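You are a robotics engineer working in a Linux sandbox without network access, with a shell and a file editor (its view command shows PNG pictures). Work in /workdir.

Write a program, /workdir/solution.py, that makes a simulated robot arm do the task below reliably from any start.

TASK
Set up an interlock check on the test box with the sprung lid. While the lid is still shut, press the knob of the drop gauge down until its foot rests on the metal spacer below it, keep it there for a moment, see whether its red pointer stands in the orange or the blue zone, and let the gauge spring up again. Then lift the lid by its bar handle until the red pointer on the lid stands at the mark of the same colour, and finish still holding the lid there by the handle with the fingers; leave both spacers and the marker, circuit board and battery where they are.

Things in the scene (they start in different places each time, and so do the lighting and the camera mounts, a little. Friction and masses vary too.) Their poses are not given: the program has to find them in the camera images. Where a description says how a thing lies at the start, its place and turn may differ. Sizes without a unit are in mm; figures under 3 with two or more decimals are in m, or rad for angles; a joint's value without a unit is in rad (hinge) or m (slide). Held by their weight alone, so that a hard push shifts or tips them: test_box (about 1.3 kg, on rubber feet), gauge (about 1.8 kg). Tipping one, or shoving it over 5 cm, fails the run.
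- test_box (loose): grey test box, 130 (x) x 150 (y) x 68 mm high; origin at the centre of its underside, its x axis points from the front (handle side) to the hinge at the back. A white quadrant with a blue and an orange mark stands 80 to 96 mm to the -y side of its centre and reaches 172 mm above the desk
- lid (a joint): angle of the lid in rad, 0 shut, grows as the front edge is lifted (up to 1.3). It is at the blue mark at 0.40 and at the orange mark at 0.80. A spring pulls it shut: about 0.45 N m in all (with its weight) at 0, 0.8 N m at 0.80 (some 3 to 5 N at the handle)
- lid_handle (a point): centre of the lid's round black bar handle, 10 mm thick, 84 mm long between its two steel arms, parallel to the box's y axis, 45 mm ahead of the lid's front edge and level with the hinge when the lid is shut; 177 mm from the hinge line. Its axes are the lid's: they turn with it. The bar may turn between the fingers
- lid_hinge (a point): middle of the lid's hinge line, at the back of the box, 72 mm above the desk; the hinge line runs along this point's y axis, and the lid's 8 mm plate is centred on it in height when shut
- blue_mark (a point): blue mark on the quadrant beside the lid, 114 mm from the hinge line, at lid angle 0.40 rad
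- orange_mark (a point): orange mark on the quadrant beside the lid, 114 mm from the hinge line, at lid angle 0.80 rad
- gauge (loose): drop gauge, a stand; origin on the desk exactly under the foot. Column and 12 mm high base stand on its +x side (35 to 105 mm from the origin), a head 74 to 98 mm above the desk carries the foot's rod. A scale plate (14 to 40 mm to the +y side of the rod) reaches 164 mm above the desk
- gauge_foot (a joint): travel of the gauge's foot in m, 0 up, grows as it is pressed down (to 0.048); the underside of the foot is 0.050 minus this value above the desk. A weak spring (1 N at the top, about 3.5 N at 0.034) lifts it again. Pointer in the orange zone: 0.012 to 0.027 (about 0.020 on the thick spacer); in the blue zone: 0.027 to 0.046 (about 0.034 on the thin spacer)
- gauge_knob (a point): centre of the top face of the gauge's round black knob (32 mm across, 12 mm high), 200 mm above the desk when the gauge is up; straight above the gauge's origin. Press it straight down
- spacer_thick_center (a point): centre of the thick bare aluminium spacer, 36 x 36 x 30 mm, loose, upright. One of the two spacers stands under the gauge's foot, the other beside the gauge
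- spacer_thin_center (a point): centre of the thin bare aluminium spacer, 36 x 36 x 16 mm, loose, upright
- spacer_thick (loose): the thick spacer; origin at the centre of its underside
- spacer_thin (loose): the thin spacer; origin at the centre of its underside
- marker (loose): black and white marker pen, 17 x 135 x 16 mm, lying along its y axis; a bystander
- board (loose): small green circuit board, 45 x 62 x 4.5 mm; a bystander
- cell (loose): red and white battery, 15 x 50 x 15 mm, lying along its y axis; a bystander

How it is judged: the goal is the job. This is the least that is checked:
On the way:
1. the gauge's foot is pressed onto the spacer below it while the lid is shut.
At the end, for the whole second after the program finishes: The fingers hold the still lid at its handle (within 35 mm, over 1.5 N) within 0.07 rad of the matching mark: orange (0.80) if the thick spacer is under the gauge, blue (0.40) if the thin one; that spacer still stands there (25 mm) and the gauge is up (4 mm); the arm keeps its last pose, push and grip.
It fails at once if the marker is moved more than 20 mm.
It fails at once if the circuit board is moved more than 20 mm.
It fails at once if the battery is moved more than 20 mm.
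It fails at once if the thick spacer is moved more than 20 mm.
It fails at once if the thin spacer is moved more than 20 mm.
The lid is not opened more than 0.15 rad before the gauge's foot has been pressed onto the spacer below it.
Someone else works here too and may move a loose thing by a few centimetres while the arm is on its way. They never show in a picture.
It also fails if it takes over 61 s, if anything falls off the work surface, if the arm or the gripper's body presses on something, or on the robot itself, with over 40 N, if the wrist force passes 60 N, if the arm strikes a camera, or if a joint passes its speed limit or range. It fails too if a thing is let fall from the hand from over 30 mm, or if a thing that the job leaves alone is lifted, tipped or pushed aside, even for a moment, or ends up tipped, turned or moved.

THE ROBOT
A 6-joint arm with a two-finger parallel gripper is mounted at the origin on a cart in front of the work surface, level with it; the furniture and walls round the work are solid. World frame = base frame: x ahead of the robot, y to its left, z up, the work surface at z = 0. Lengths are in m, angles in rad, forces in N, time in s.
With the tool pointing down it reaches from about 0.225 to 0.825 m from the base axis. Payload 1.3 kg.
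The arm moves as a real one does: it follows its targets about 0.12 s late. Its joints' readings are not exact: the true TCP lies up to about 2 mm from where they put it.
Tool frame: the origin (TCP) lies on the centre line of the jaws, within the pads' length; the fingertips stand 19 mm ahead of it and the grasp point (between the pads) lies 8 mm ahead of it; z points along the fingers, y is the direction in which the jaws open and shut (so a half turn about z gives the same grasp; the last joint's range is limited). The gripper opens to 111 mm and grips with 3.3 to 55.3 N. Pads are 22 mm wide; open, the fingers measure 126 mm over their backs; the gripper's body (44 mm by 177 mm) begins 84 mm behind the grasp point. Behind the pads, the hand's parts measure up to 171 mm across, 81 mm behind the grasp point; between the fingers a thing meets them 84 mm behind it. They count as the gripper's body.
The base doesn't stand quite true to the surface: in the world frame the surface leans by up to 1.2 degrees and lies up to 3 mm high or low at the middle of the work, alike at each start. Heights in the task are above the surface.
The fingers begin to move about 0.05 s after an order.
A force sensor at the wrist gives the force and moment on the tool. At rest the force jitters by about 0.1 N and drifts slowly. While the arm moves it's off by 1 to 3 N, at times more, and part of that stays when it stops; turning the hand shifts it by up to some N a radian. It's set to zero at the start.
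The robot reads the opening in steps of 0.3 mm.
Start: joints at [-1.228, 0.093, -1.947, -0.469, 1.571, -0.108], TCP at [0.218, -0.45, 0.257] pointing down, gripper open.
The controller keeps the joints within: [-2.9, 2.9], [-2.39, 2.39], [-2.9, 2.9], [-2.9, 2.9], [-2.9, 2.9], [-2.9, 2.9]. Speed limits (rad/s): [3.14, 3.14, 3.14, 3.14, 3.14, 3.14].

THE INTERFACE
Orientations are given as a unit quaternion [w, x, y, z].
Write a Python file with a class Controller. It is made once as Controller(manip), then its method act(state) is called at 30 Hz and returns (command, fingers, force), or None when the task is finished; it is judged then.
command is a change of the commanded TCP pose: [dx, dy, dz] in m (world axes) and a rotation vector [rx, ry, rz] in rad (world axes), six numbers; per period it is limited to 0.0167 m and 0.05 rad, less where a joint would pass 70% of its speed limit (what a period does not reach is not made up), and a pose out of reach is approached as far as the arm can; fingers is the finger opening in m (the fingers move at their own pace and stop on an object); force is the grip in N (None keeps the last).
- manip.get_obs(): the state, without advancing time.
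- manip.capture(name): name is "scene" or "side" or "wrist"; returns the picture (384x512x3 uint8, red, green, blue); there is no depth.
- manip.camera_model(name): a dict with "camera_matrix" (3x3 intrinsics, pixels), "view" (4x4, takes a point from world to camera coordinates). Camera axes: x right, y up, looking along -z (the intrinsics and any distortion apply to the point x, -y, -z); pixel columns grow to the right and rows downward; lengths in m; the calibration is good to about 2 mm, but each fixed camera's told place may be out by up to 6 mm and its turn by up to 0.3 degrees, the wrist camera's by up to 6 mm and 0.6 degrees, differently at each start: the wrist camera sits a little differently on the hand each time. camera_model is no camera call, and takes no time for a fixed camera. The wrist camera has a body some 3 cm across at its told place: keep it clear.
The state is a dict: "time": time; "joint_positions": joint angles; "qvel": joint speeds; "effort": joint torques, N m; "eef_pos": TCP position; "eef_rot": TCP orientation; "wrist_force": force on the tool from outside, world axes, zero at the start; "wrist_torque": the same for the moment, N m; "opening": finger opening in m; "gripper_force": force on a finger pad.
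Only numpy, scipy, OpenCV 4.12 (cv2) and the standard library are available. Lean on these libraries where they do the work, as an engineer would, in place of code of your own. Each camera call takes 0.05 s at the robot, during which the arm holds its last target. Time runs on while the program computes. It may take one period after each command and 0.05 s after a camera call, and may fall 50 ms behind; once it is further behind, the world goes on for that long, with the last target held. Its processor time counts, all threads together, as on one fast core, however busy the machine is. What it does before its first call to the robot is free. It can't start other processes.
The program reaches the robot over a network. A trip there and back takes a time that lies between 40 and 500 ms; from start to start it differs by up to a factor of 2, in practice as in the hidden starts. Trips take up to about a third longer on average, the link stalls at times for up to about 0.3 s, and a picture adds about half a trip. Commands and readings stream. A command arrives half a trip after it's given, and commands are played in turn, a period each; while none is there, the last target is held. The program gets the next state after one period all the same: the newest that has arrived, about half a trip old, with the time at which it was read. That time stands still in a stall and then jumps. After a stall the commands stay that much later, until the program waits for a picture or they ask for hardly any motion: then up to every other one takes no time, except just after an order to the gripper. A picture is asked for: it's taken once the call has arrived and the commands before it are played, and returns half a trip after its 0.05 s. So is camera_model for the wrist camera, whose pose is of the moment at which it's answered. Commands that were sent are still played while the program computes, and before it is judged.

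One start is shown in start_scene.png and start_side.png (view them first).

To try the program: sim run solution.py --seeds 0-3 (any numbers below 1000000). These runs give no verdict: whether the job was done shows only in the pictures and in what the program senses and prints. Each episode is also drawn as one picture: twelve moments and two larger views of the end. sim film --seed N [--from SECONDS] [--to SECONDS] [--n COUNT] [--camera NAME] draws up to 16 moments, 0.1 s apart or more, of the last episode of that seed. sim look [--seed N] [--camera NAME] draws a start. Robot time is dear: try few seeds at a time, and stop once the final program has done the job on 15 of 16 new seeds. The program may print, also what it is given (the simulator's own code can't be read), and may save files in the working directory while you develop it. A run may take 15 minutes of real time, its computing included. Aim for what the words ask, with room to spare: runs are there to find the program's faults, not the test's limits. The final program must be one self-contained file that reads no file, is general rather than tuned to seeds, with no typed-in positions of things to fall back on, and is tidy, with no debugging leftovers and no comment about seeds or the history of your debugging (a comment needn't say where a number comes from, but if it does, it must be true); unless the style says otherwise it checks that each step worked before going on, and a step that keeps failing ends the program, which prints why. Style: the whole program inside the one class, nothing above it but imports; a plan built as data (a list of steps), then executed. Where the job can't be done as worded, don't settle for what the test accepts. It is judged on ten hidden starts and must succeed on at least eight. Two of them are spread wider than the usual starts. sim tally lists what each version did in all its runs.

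View /workdir/start_scene.png

View /workdir/start_side.png

```bash
cd /workdir; ls -la; sim --help; sim run --help; sim look --help; sim film --help; nproc; python3 -c "import cv2,scipy,numpy;print(cv2.__version__,scipy.__version__,numpy.__version__)"
```

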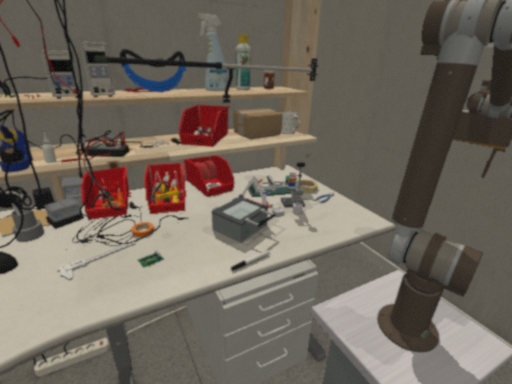

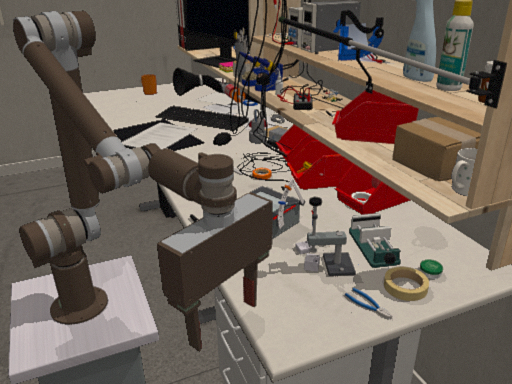

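```text
total 632
drwxr-xr-x  3 agent agent   4096 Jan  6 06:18 .
drwxr-xr-x 23 root  root    4096 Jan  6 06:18 ..
drwxr-xr-x  2 agent agent   4096 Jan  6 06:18 pics
-rw-r--r--  1 agent agent 286301 Jan  1  1970 start_scene.png
-rw-r--r--  1 agent agent 347522 Jan  1  1970 start_side.png
usage: sim [-h] {run,look,film,tally} ...

positional arguments:
  {run,look,film,tally}

options:
  -h, --help            show this help message and exit
usage: sim run [-h] [--seeds SEEDS] [--film] program

positional arguments:
  program

options:
  -h, --help     show this help message and exit
  --seeds SEEDS
  --film
usage: sim look [-h] [--seed SEED] [--camera CAMERA]

options:
  -h, --help       show this help message and exit
  --seed SEED
  --camera CAMERA
usage: sim film [-h] [--seed SEED] [--from START] [--to STOP] [--n N]
                [--camera CAMERA]

options:
  -h, --help       show this help message and exit
  --seed SEED
  --from START
  --to STOP
  --n N
  --camera CAMERA
4
4.12.0 1.16.1 2.3.5
```

```bash
cd /workdir; for s in 0 1 2; do for c in scene side wrist; do sim look --seed $s --camera $c; done; done; ls pics; sim tally
```

```text
picture: /workdir/pics/look_1.png
picture: /workdir/pics/look_2.png
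picture: /workdir/pics/look_3.png
picture: /workdir/pics/look_4.png
picture: /workdir/pics/look_5.png
picture: /workdir/pics/look_6.png
picture: /workdir/pics/look_7.png
picture: /workdir/pics/look_8.png
picture: /workdir/pics/look_9.png
look_1.png
look_2.png
look_3.png
look_4.png
look_5.png
look_6.png
look_7.png
look_8.png
look_9.png
no runs yet
```

```bash
cd /workdir; cat > mont.py <<'E'
import sys,cv2,numpy as np
out=sys.argv[1]; n=int(sys.argv[2]); sc=float(sys.argv[3])
ims=[cv2.resize(cv2.imread(f),None,fx=sc,fy=sc,interpolation=cv2.INTER_CUBIC) for f in sys.argv[4:]]
while len(ims)%n: ims.append(ims[0]*0)
cv2.imwrite(out,np.vstack([np.hstack(ims[i:i+n]) for i in range(0,len(ims),n)]))
E
python3 mont.py m.png 3 1 pics/look_[1-9].png; python3 -c "
import cv2;print(cv2.imread('pics/look_1.png').shape)"
```

View /workdir/m.png

```text
(384, 512, 3)
```

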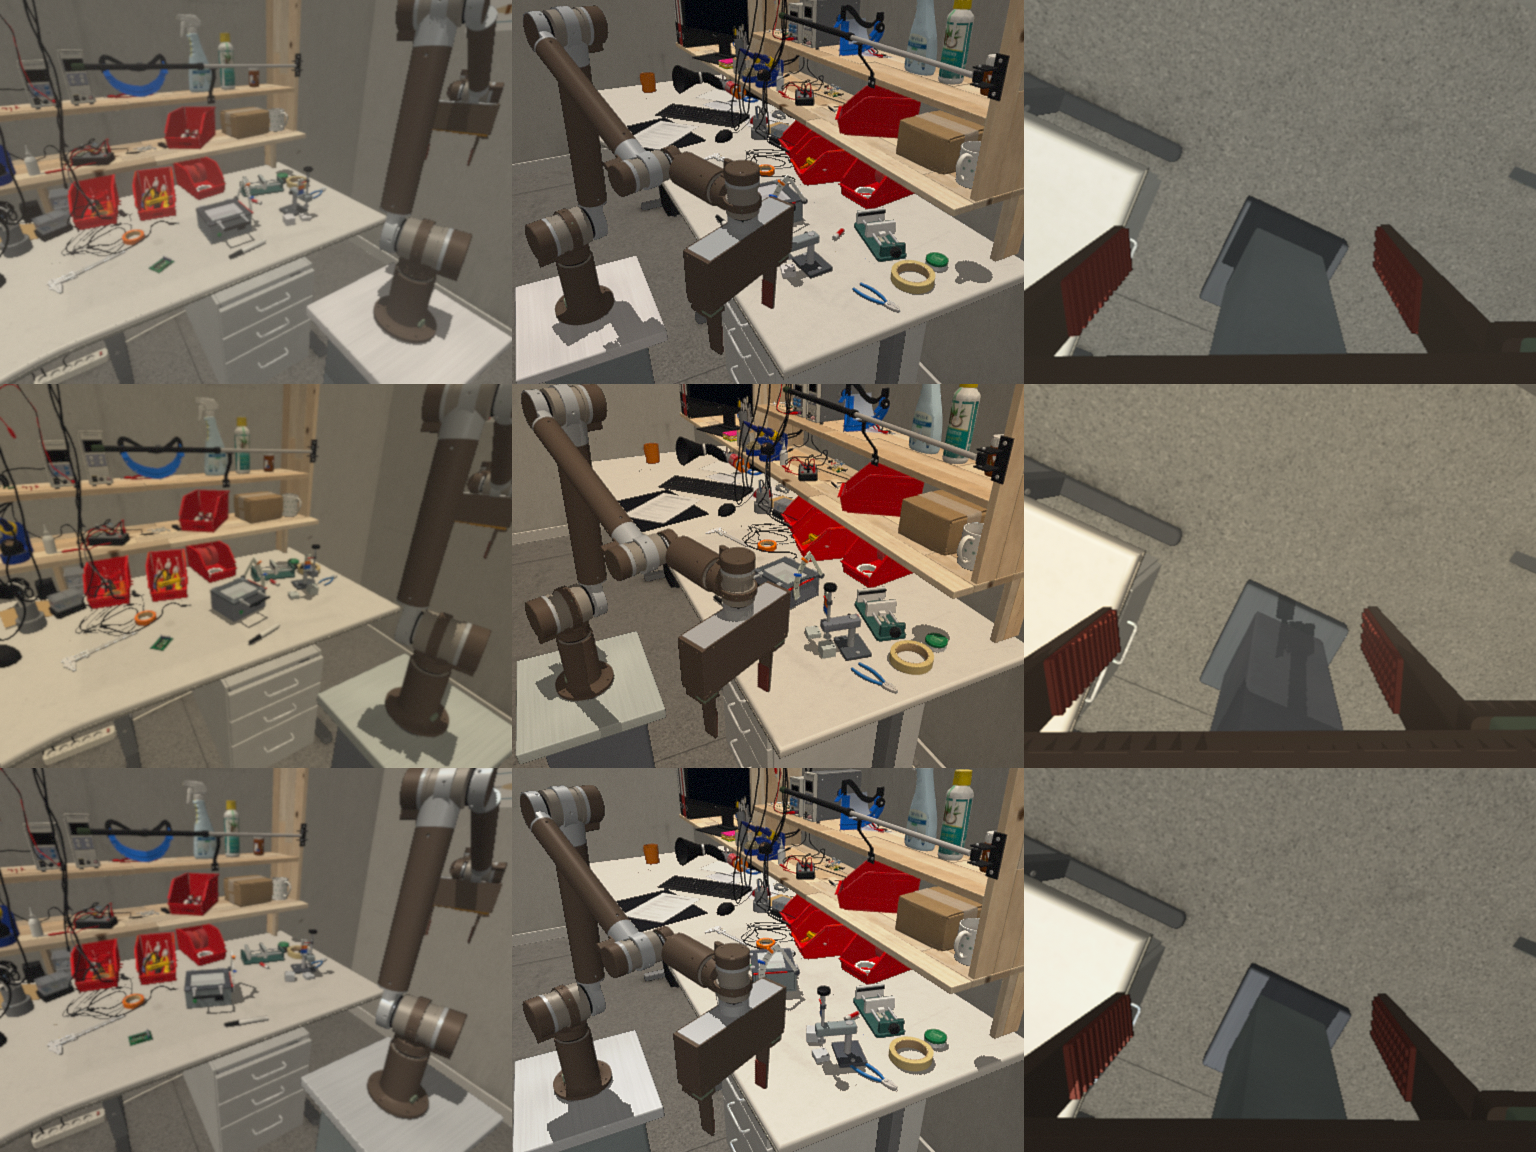

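```bash
cd /workdir; mkdir -p data; cat > probe0.py <<'E'
import numpy as np, pickle
class Controller:
    def __init__(s,m): s.m=m; s.n=0
    def act(s,st):
        np.set_printoptions(precision=4,suppress=True,linewidth=150)
        print(st)
        d={}
        for c in ("scene","side","wrist"):
            cm=s.m.camera_model(c); print(c,cm, np.linalg.inv(cm['view'])); d[c]=(s.m.capture(c),cm)
            print(s.m.get_obs()['time'])
        d['st']=st
        pickle.dump(d,open('/workdir/data/p0.pkl','wb'))
        return None
E
sim run probe0.py --seeds 0; ls data pics; sim look --seed 0 --camera foo
```

```text
seed 0: ran (2.07 s)
  peaks (forces smoothed over 0.04 s; joint_speed as a share of its limit): {'wrist_N': 1.89, 'joint_speed': 0.02}
  printed:
    {'time': 0.0, 'joint_positions': array([-1.2254,  0.104 , -1.9538, -0.4595,  1.5761, -0.1076]), 'qvel': array([ 0.0045, -0.0403,  0.0494, -0.0627, -0.0058,  0.0004]), 'effort': array([ -0.0455, -10.749 ,   8.0148,  -1.8248,  -0.0055,   0.0043]), 'eef_pos': array([ 0.2185, -0.4455,  0.2475]), 'eef_rot': array([-0.0106,  0.8478, -0.5302, -0.0091]), 'wrist_force': array([0., 0., 0.]), 'wrist_torque': array([-0.    , -0.0005,  0.0003]), 'gripper_force': 0.0, 'opening': 0.11098}
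    scene {'camera_matrix': array([[297.5748,   0.    , 256.9388],
           [  0.    , 297.5748, 194.7754],
           [  0.    ,   0.    ,   1.    ]]), 'view': array([[-0.5038, -0.8635, -0.0216,  0.3274],
           [ 0.3559, -0.2303,  0.9057, -0.2787],
           [-0.7871,  0.4486,  0.4234, -0.6787],
           [ 0.    ,  0.    ,  0.    ,  1.    ]])} [[-0.5038  0.3559 -0.7871 -0.2701]
     [-0.8635 -0.2303  0.4486  0.523 ]
     [-0.0216  0.9057  0.4234  0.5469]
     [ 0.      0.      0.      1.    ]]
    0.175
    side {'camera_matrix': array([[477.6982,   0.    , 257.3727],
           [  0.    , 477.6982, 190.7108],
           [  0.    ,   0.    ,   1.    ]]), 'view': array([[ 0.9024, -0.4308, -0.0026, -0.4254],
           [ 0.2041,  0.422 ,  0.8833, -0.2647],
           [-0.3794, -0.7977,  0.4688, -1.1073],
           [ 0.    ,  0.    ,  0.    ,  1.    ]])} [[ 0.9024  0.2041 -0.3794  0.0177]
     [-0.4308  0.422  -0.7977 -0.9548]
     [-0.0026  0.8833  0.4688  0.7518]
     [ 0.      0.      0.      1.    ]]
    0.3917
    wrist {'camera_matrix': array([[378.358 ,   0.    , 254.8971],
           [  0.    , 378.358 , 183.6747],
           [  0.    ,   0.    ,   1.    ]]), 'view': array([[-0.8994, -0.437 , -0.0087, -0.0095],
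           [ 0.4241, -0.8676, -0.2595, -0.4445],
           [ 0.1058, -0.2371,  0.9657, -0.5241],
           [ 0.    ,  0.    ,  0.    ,  1.    ]])} [[-0.8994  0.4241  0.1058  0.2355]
     [-0.437  -0.8676 -0.2371 -0.5141]
     [-0.0087 -0.2595  0.9657  0.3908]
     [ 0.      0.      0.      1.    ]]
    0.7083
1 run
data:
p0.pkl

pics:
look_1.png
look_2.png
look_3.png
look_4.png
look_5.png
look_6.png
look_7.png
look_8.png
look_9.png
refused: cameras: scene, side, wrist
```

```bash
cd /workdir; cat > a0.py <<'E'
import pickle,numpy as np,cv2
from scipy.spatial.transform import Rotation as R
np.set_printoptions(precision=4,suppress=True)
d=pickle.load(open('data/p0.pkl','rb'))
st=d['st'];T=np.eye(4);T[:3,:3]=R.from_quat(st['eef_rot'],scalar_first=True).as_matrix();T[:3,3]=st['eef_pos']
print(T);print(np.linalg.inv(T)@np.linalg.inv(d['wrist'][1]['view']))
def proj(cm,P):
    c=P@cm['view'][:3,:3].T+cm['view'][:3,3]; c=c*[1,-1,-1]; u=c@cm['camera_matrix'].T; return u[...,:2]/u[...,2:]
o=[]
for c in('scene','side'):
    im,cm=d[c]
    X,Y=np.meshgrid(np.arange(1.1,0.1,-.00125),np.arange(.5,-.6,-.00125),indexing='ij')
    u=proj(cm,np.stack([X,Y,0*X],-1)).astype('f4')
    w=cv2.remap(im[...,::-1].copy(),u[...,0],u[...,1],cv2.INTER_CUBIC)
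    for x in np.arange(.2,1.1,.1): cv2.line(w,(0,int((1.1-x)*800)),(20,int((1.1-x)*800)),(0,255,255));cv2.putText(w,'%.1f'%x,(22,int((1.1-x)*800)),0,.4,(0,255,255))
    for y in np.arange(-.5,.5,.1): cv2.line(w,(int((.5-y)*800),0),(int((.5-y)*800),20),(0,255,255));cv2.putText(w,'%.1f'%y,(int((.5-y)*800),32),0,.4,(0,255,255))
    o.append(w)
cv2.imwrite('m.png',np.hstack(o))
def ray(cm,u):
    V=np.linalg.inv(cm['view']); r=np.linalg.solve(cm['camera_matrix'],[*u,1])*[1,-1,-1]; r=V[:3,:3]@r; return V[:3,3],r/np.linalg.norm(r)
def tri(a,b):
    A=np.zeros((3,3));B=np.zeros(3)
    rs=ray(d['scene'][1],a),ray(d['side'][1],b)
    for o,r in rs: M=np.eye(3)-np.outer(r,r);A+=M;B+=M@o
    p=np.linalg.solve(A,B);return p,np.linalg.norm(np.cross(p-rs[0][0],rs[0][1]))
print('lamp mount',tri((298,65),(484,77)))
print('lamp tip',tri((84,66),(270,17)))
print('lamp drop',tri((212,100),(361,85)))
print('lamp joint',tri((212,68),(350,45)))
print('shelf corner',tri((303,133),(447,207)))
E
python3 a0.py
```

View /workdir/m.png

```text
[[ 0.4376 -0.8992 -0.0043  0.2185]
 [-0.8988 -0.4375  0.0276 -0.4455]
 [-0.0267 -0.0082 -0.9996  0.2475]
 [ 0.      0.      0.      1.    ]]
[[-0.0006  0.9723  0.2336  0.0652]
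 [ 1.      0.0004  0.0007  0.0136]
 [ 0.0005  0.2336 -0.9723 -0.1452]
 [ 0.      0.      0.      1.    ]]
lamp mount (array([ 0.8158, -0.3081,  0.5087]), np.float64(0.000877503241646955))
lamp tip (array([0.7488, 0.4842, 0.5285]), np.float64(0.0028227365876809965))
lamp drop (array([0.8252, 0.0833, 0.3973]), np.float64(0.0019498054439507598))
lamp joint (array([0.7824, 0.0905, 0.5077]), np.float64(0.0037181508122169295))
shelf corner (array([ 0.7769, -0.3183,  0.2299]), np.float64(0.0021262819858716446))
```

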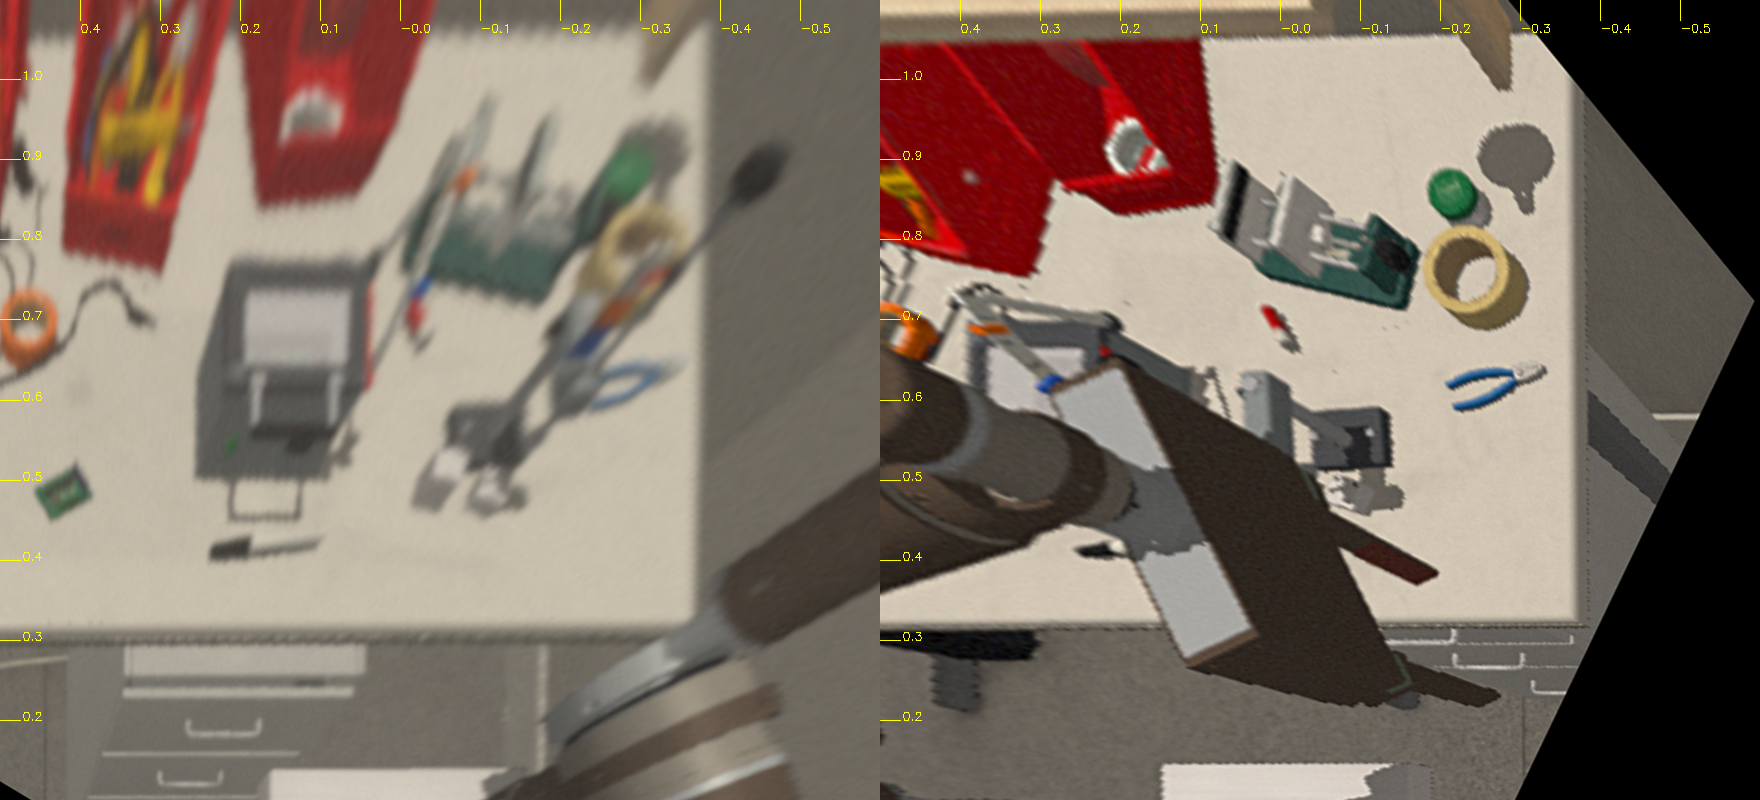

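```bash
cd /workdir; cat > probe1.py <<'E'
import numpy as np, pickle, os, time
from scipy.spatial.transform import Rotation as R
def ori(yaw,pitch=0): return R.from_euler('y',-pitch)*R.from_euler('z',yaw)*R.from_euler('x',np.pi)
class Controller:
    def __init__(s,m): s.m=m; s.g=s.run(); s.log=[]; s.shots=[]; s.f=0.111
    def act(s,st):
        s.st=st
        c=next(s.g,None)
        s.log.append((st,getattr(s,'p',None),c))
        if c is None:
            pickle.dump((s.shots,s.log),open('/workdir/data/p1_%d.pkl'%len(os.listdir('/workdir/data')),'wb')); return None
        return c,s.f,20
    def move(s,p,r):
        p=np.array(p);p0=s.p;r0=s.r;w=(r*r0.inv()).as_rotvec()
        T=max(np.linalg.norm(p-p0)/.35,np.linalg.norm(w)/1.2,.3)*1.5;n=int(T*30)
        for i in range(1,n+1):
            u=i/n;u=u*u*(3-2*u);q=p0+u*(p-p0);rr=R.from_rotvec(u*w)*r0
            c=np.r_[q-s.p,(rr*s.r.inv()).as_rotvec()];s.p,s.r=q,rr;yield c
        for i in range(12): yield np.zeros(6)
    def shot(s,names=('wrist',)):
        for c in names:
            im=s.m.capture(c);cm=s.m.camera_model(c);st=s.m.get_obs()
            s.shots.append((c,im,cm,st))
        print(round(st['time'],2),(st['eef_pos']-s.p).round(4),(R.from_quat(st['eef_rot'],scalar_first=True)*s.r.inv()).as_rotvec().round(3),st['joint_positions'].round(2),st['wrist_force'].round(1))
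    def run(s):
        for i in range(15): yield np.zeros(6)
        s.p=s.st['eef_pos'].copy();s.r=R.from_quat(s.st['eef_rot'],scalar_first=True);print(s.p)
        yield from s.move([.36,-.25,.38],ori(-.5,.2))
        yield from s.move([.44,0.03,.40],ori(0,.35)); s.shot(('wrist','scene','side'))
        yield from s.move([.44,0.17,.30],ori(0,.35)); s.shot()
        yield from s.move([.47,0.17,.26],ori(1.57,0.2)); s.shot()
        yield from s.move([.40,0.17,.22],ori(1.57,.5)); s.shot(('wrist','side'))
        yield from s.move([.38,-0.0,.32],ori(1.0,.4)); s.shot()
        yield from s.move([.36,-0.12,.27],ori(0,.8)); s.shot()
        yield from s.move([.45,-0.12,.30],ori(0,.3)); s.shot()
        s.f=0
        yield from s.move([.49,-0.12,.27],ori(-1.57,0)); s.shot()
        yield from s.move([.49,-0.12,.26],ori(-2.6,0)); s.shot(('wrist','scene','side'))
E
sim run probe1.py --seeds 0-2; ls data pics
```

```text
seed 0: ran (21.57 s)
  peaks (forces smoothed over 0.04 s; joint_speed as a share of its limit): {'wrist_N': 2.77, 'joint_speed': 0.69}
  printed:
    [ 0.21889227 -0.44550319  0.24763821]
    4.42 [-0.001  -0.0048  0.0098] [-0.007 -0.026 -0.006] [-0.07 -0.29 -2.03 -0.54  1.59 -0.07] [-2.6 -0.7 -1.7]
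    5.9 [-0.0004 -0.0058  0.0103] [-0.005 -0.027 -0.009] [ 0.29 -0.11 -2.2  -0.89  1.46  0.28] [-2.5 -0.7 -1.4]
    8.6 [-0.0009 -0.0051  0.0095] [ 0.026 -0.008  0.003] [ 0.24  0.03 -2.1  -0.77  1.55 -1.33] [-2.1 -4.8 -1.1]
    10.03 [ 0.0015 -0.0044  0.0112] [0.024 0.002 0.01 ] [ 0.33  0.02 -2.52 -1.46  1.44 -1.28] [-1.8 -4.8 -1.5]
    11.62 [ 0.0012 -0.0045  0.0106] [ 0.022 -0.012  0.005] [-0.21 -0.41 -2.36 -0.78  1.68 -1.19] [-2.9 -3.4 -1.8]
    13.7 [ 0.0014 -0.005   0.0114] [ 0.003 -0.026 -0.002] [-0.76 -0.14 -2.75 -1.71  2.1  -0.57] [-1.8 -0.9 -2.2]
    15.06 [ 0.0008 -0.0035  0.0103] [ 0.003 -0.029 -0.   ] [-0.45 -0.12 -2.17 -0.78  1.71 -0.42] [-2.6 -0.7 -1.5]
    17.77 [ 0.0008 -0.0043  0.0107] [-0.029 -0.002 -0.004] [-0.34  0.08 -1.89 -0.41  1.54  1.23] [ 0.9 -0.3 -1. ]
    20.22 [ 0.0008 -0.0046  0.0109] [-0.017  0.025 -0.003] [-0.35  0.1  -1.89 -0.4   1.55  2.26] [ 2.2 -2.7 -0.7]
seed 1: ran (21.01 s)
  peaks (forces smoothed over 0.04 s; joint_speed as a share of its limit): {'wrist_N': 2.72, 'joint_speed': 0.7}
  printed:
    [ 0.21895813 -0.44561972  0.24786766]
    4.33 [-0.0011 -0.005   0.0096] [-0.007 -0.025 -0.007] [-0.07 -0.29 -2.03 -0.54  1.59 -0.07] [-0.   2.3 -0.1]
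    5.76 [-0.0004 -0.0057  0.0101] [-0.005 -0.026 -0.009] [ 0.29 -0.11 -2.2  -0.89  1.46  0.28] [-0.1  2.7 -0.1]
    8.43 [-0.0011 -0.0046  0.0093] [ 0.025 -0.008  0.003] [ 0.24  0.03 -2.1  -0.77  1.55 -1.33] [-1.7  3.6 -0.6]
    9.77 [ 0.0015 -0.0044  0.011 ] [0.024 0.001 0.01 ] [ 0.33  0.02 -2.52 -1.46  1.44 -1.28] [-1.9  3.5 -0.6]
    11.3 [ 0.0012 -0.0044  0.0102] [ 0.021 -0.011  0.005] [-0.21 -0.41 -2.36 -0.78  1.67 -1.19] [-1.1  3.4 -0.6]
    13.33 [ 0.0013 -0.0048  0.0112] [ 0.002 -0.026 -0.002] [-0.76 -0.14 -2.75 -1.71  2.1  -0.57] [-0.8  2.2  0.4]
    14.64 [ 0.0008 -0.0029  0.01  ] [ 0.003 -0.028  0.001] [-0.44 -0.12 -2.17 -0.78  1.71 -0.42] [ 0.1  2.3 -0.1]
    17.32 [ 0.0008 -0.0042  0.0105] [-0.028 -0.002 -0.004] [-0.34  0.08 -1.89 -0.41  1.55  1.23] [-0.6 -0.  -0.5]
    19.67 [ 0.0007 -0.0045  0.0107] [-0.017  0.024 -0.003] [-0.35  0.1  -1.89 -0.4   1.55  2.26] [-2.2  0.3 -0.5]
seed 2: ran (19.93 s)
  peaks (forces smoothed over 0.04 s; joint_speed as a share of its limit): {'wrist_N': 4.93, 'joint_speed': 0.7}
  printed:
    [ 0.21894243 -0.44548551  0.24767545]
    4.17 [-0.0011 -0.0057  0.0098] [-0.008 -0.026 -0.008] [-0.08 -0.29 -2.03 -0.54  1.59 -0.07] [-0.5  0.7 -0.3]
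    5.5 [-0.0002 -0.006   0.0105] [-0.005 -0.027 -0.009] [ 0.29 -0.11 -2.2  -0.89  1.46  0.28] [-0.8  0.9 -0.5]
    8.08 [-0.0013 -0.0045  0.0094] [ 0.026 -0.008  0.004] [ 0.24  0.03 -2.1  -0.77  1.55 -1.33] [-1.1  1.  -0.6]
    9.28 [ 0.0017 -0.0046  0.0114] [0.025 0.001 0.009] [ 0.33  0.02 -2.52 -1.46  1.44 -1.28] [-0.9  0.8 -1. ]
    10.7 [ 0.0009 -0.0044  0.0094] [ 0.021 -0.009  0.005] [-0.21 -0.41 -2.37 -0.78  1.67 -1.19] [-0.4  1.4 -0.7]
    12.66 [ 0.0014 -0.0051  0.0116] [ 0.002 -0.027 -0.002] [-0.76 -0.14 -2.75 -1.71  2.1  -0.57] [-0.4  0.6 -0.2]
    13.88 [ 0.0005 -0.0036  0.01  ] [ 0.003 -0.029 -0.001] [-0.45 -0.12 -2.17 -0.78  1.71 -0.42] [ 0.   0.8 -0.7]
    16.44 [ 0.0008 -0.0044  0.0107] [-0.028 -0.002 -0.005] [-0.34  0.08 -1.89 -0.41  1.54  1.23] [-0.1 -0.1 -0.7]
    18.61 [ 0.0008 -0.0042  0.0109] [-0.017  0.024 -0.002] [-0.34  0.1  -1.89 -0.4   1.55  2.26] [-0.8 -0.2 -0.5]
seed 0 drawn, picture: /workdir/pics/film_4_0.png
seed 1 drawn, picture: /workdir/pics/film_4_1.png
seed 2 drawn, picture: /workdir/pics/film_4_2.png
3 run
data:
p0.pkl
p1_1.pkl
p1_2.pkl
p1_3.pkl

pics:
film_4_0.png
film_4_1.png
film_4_2.png
look_1.png
look_2.png
look_3.png
look_4.png
look_5.png
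look_6.png
look_7.png
look_8.png
look_9.png
```

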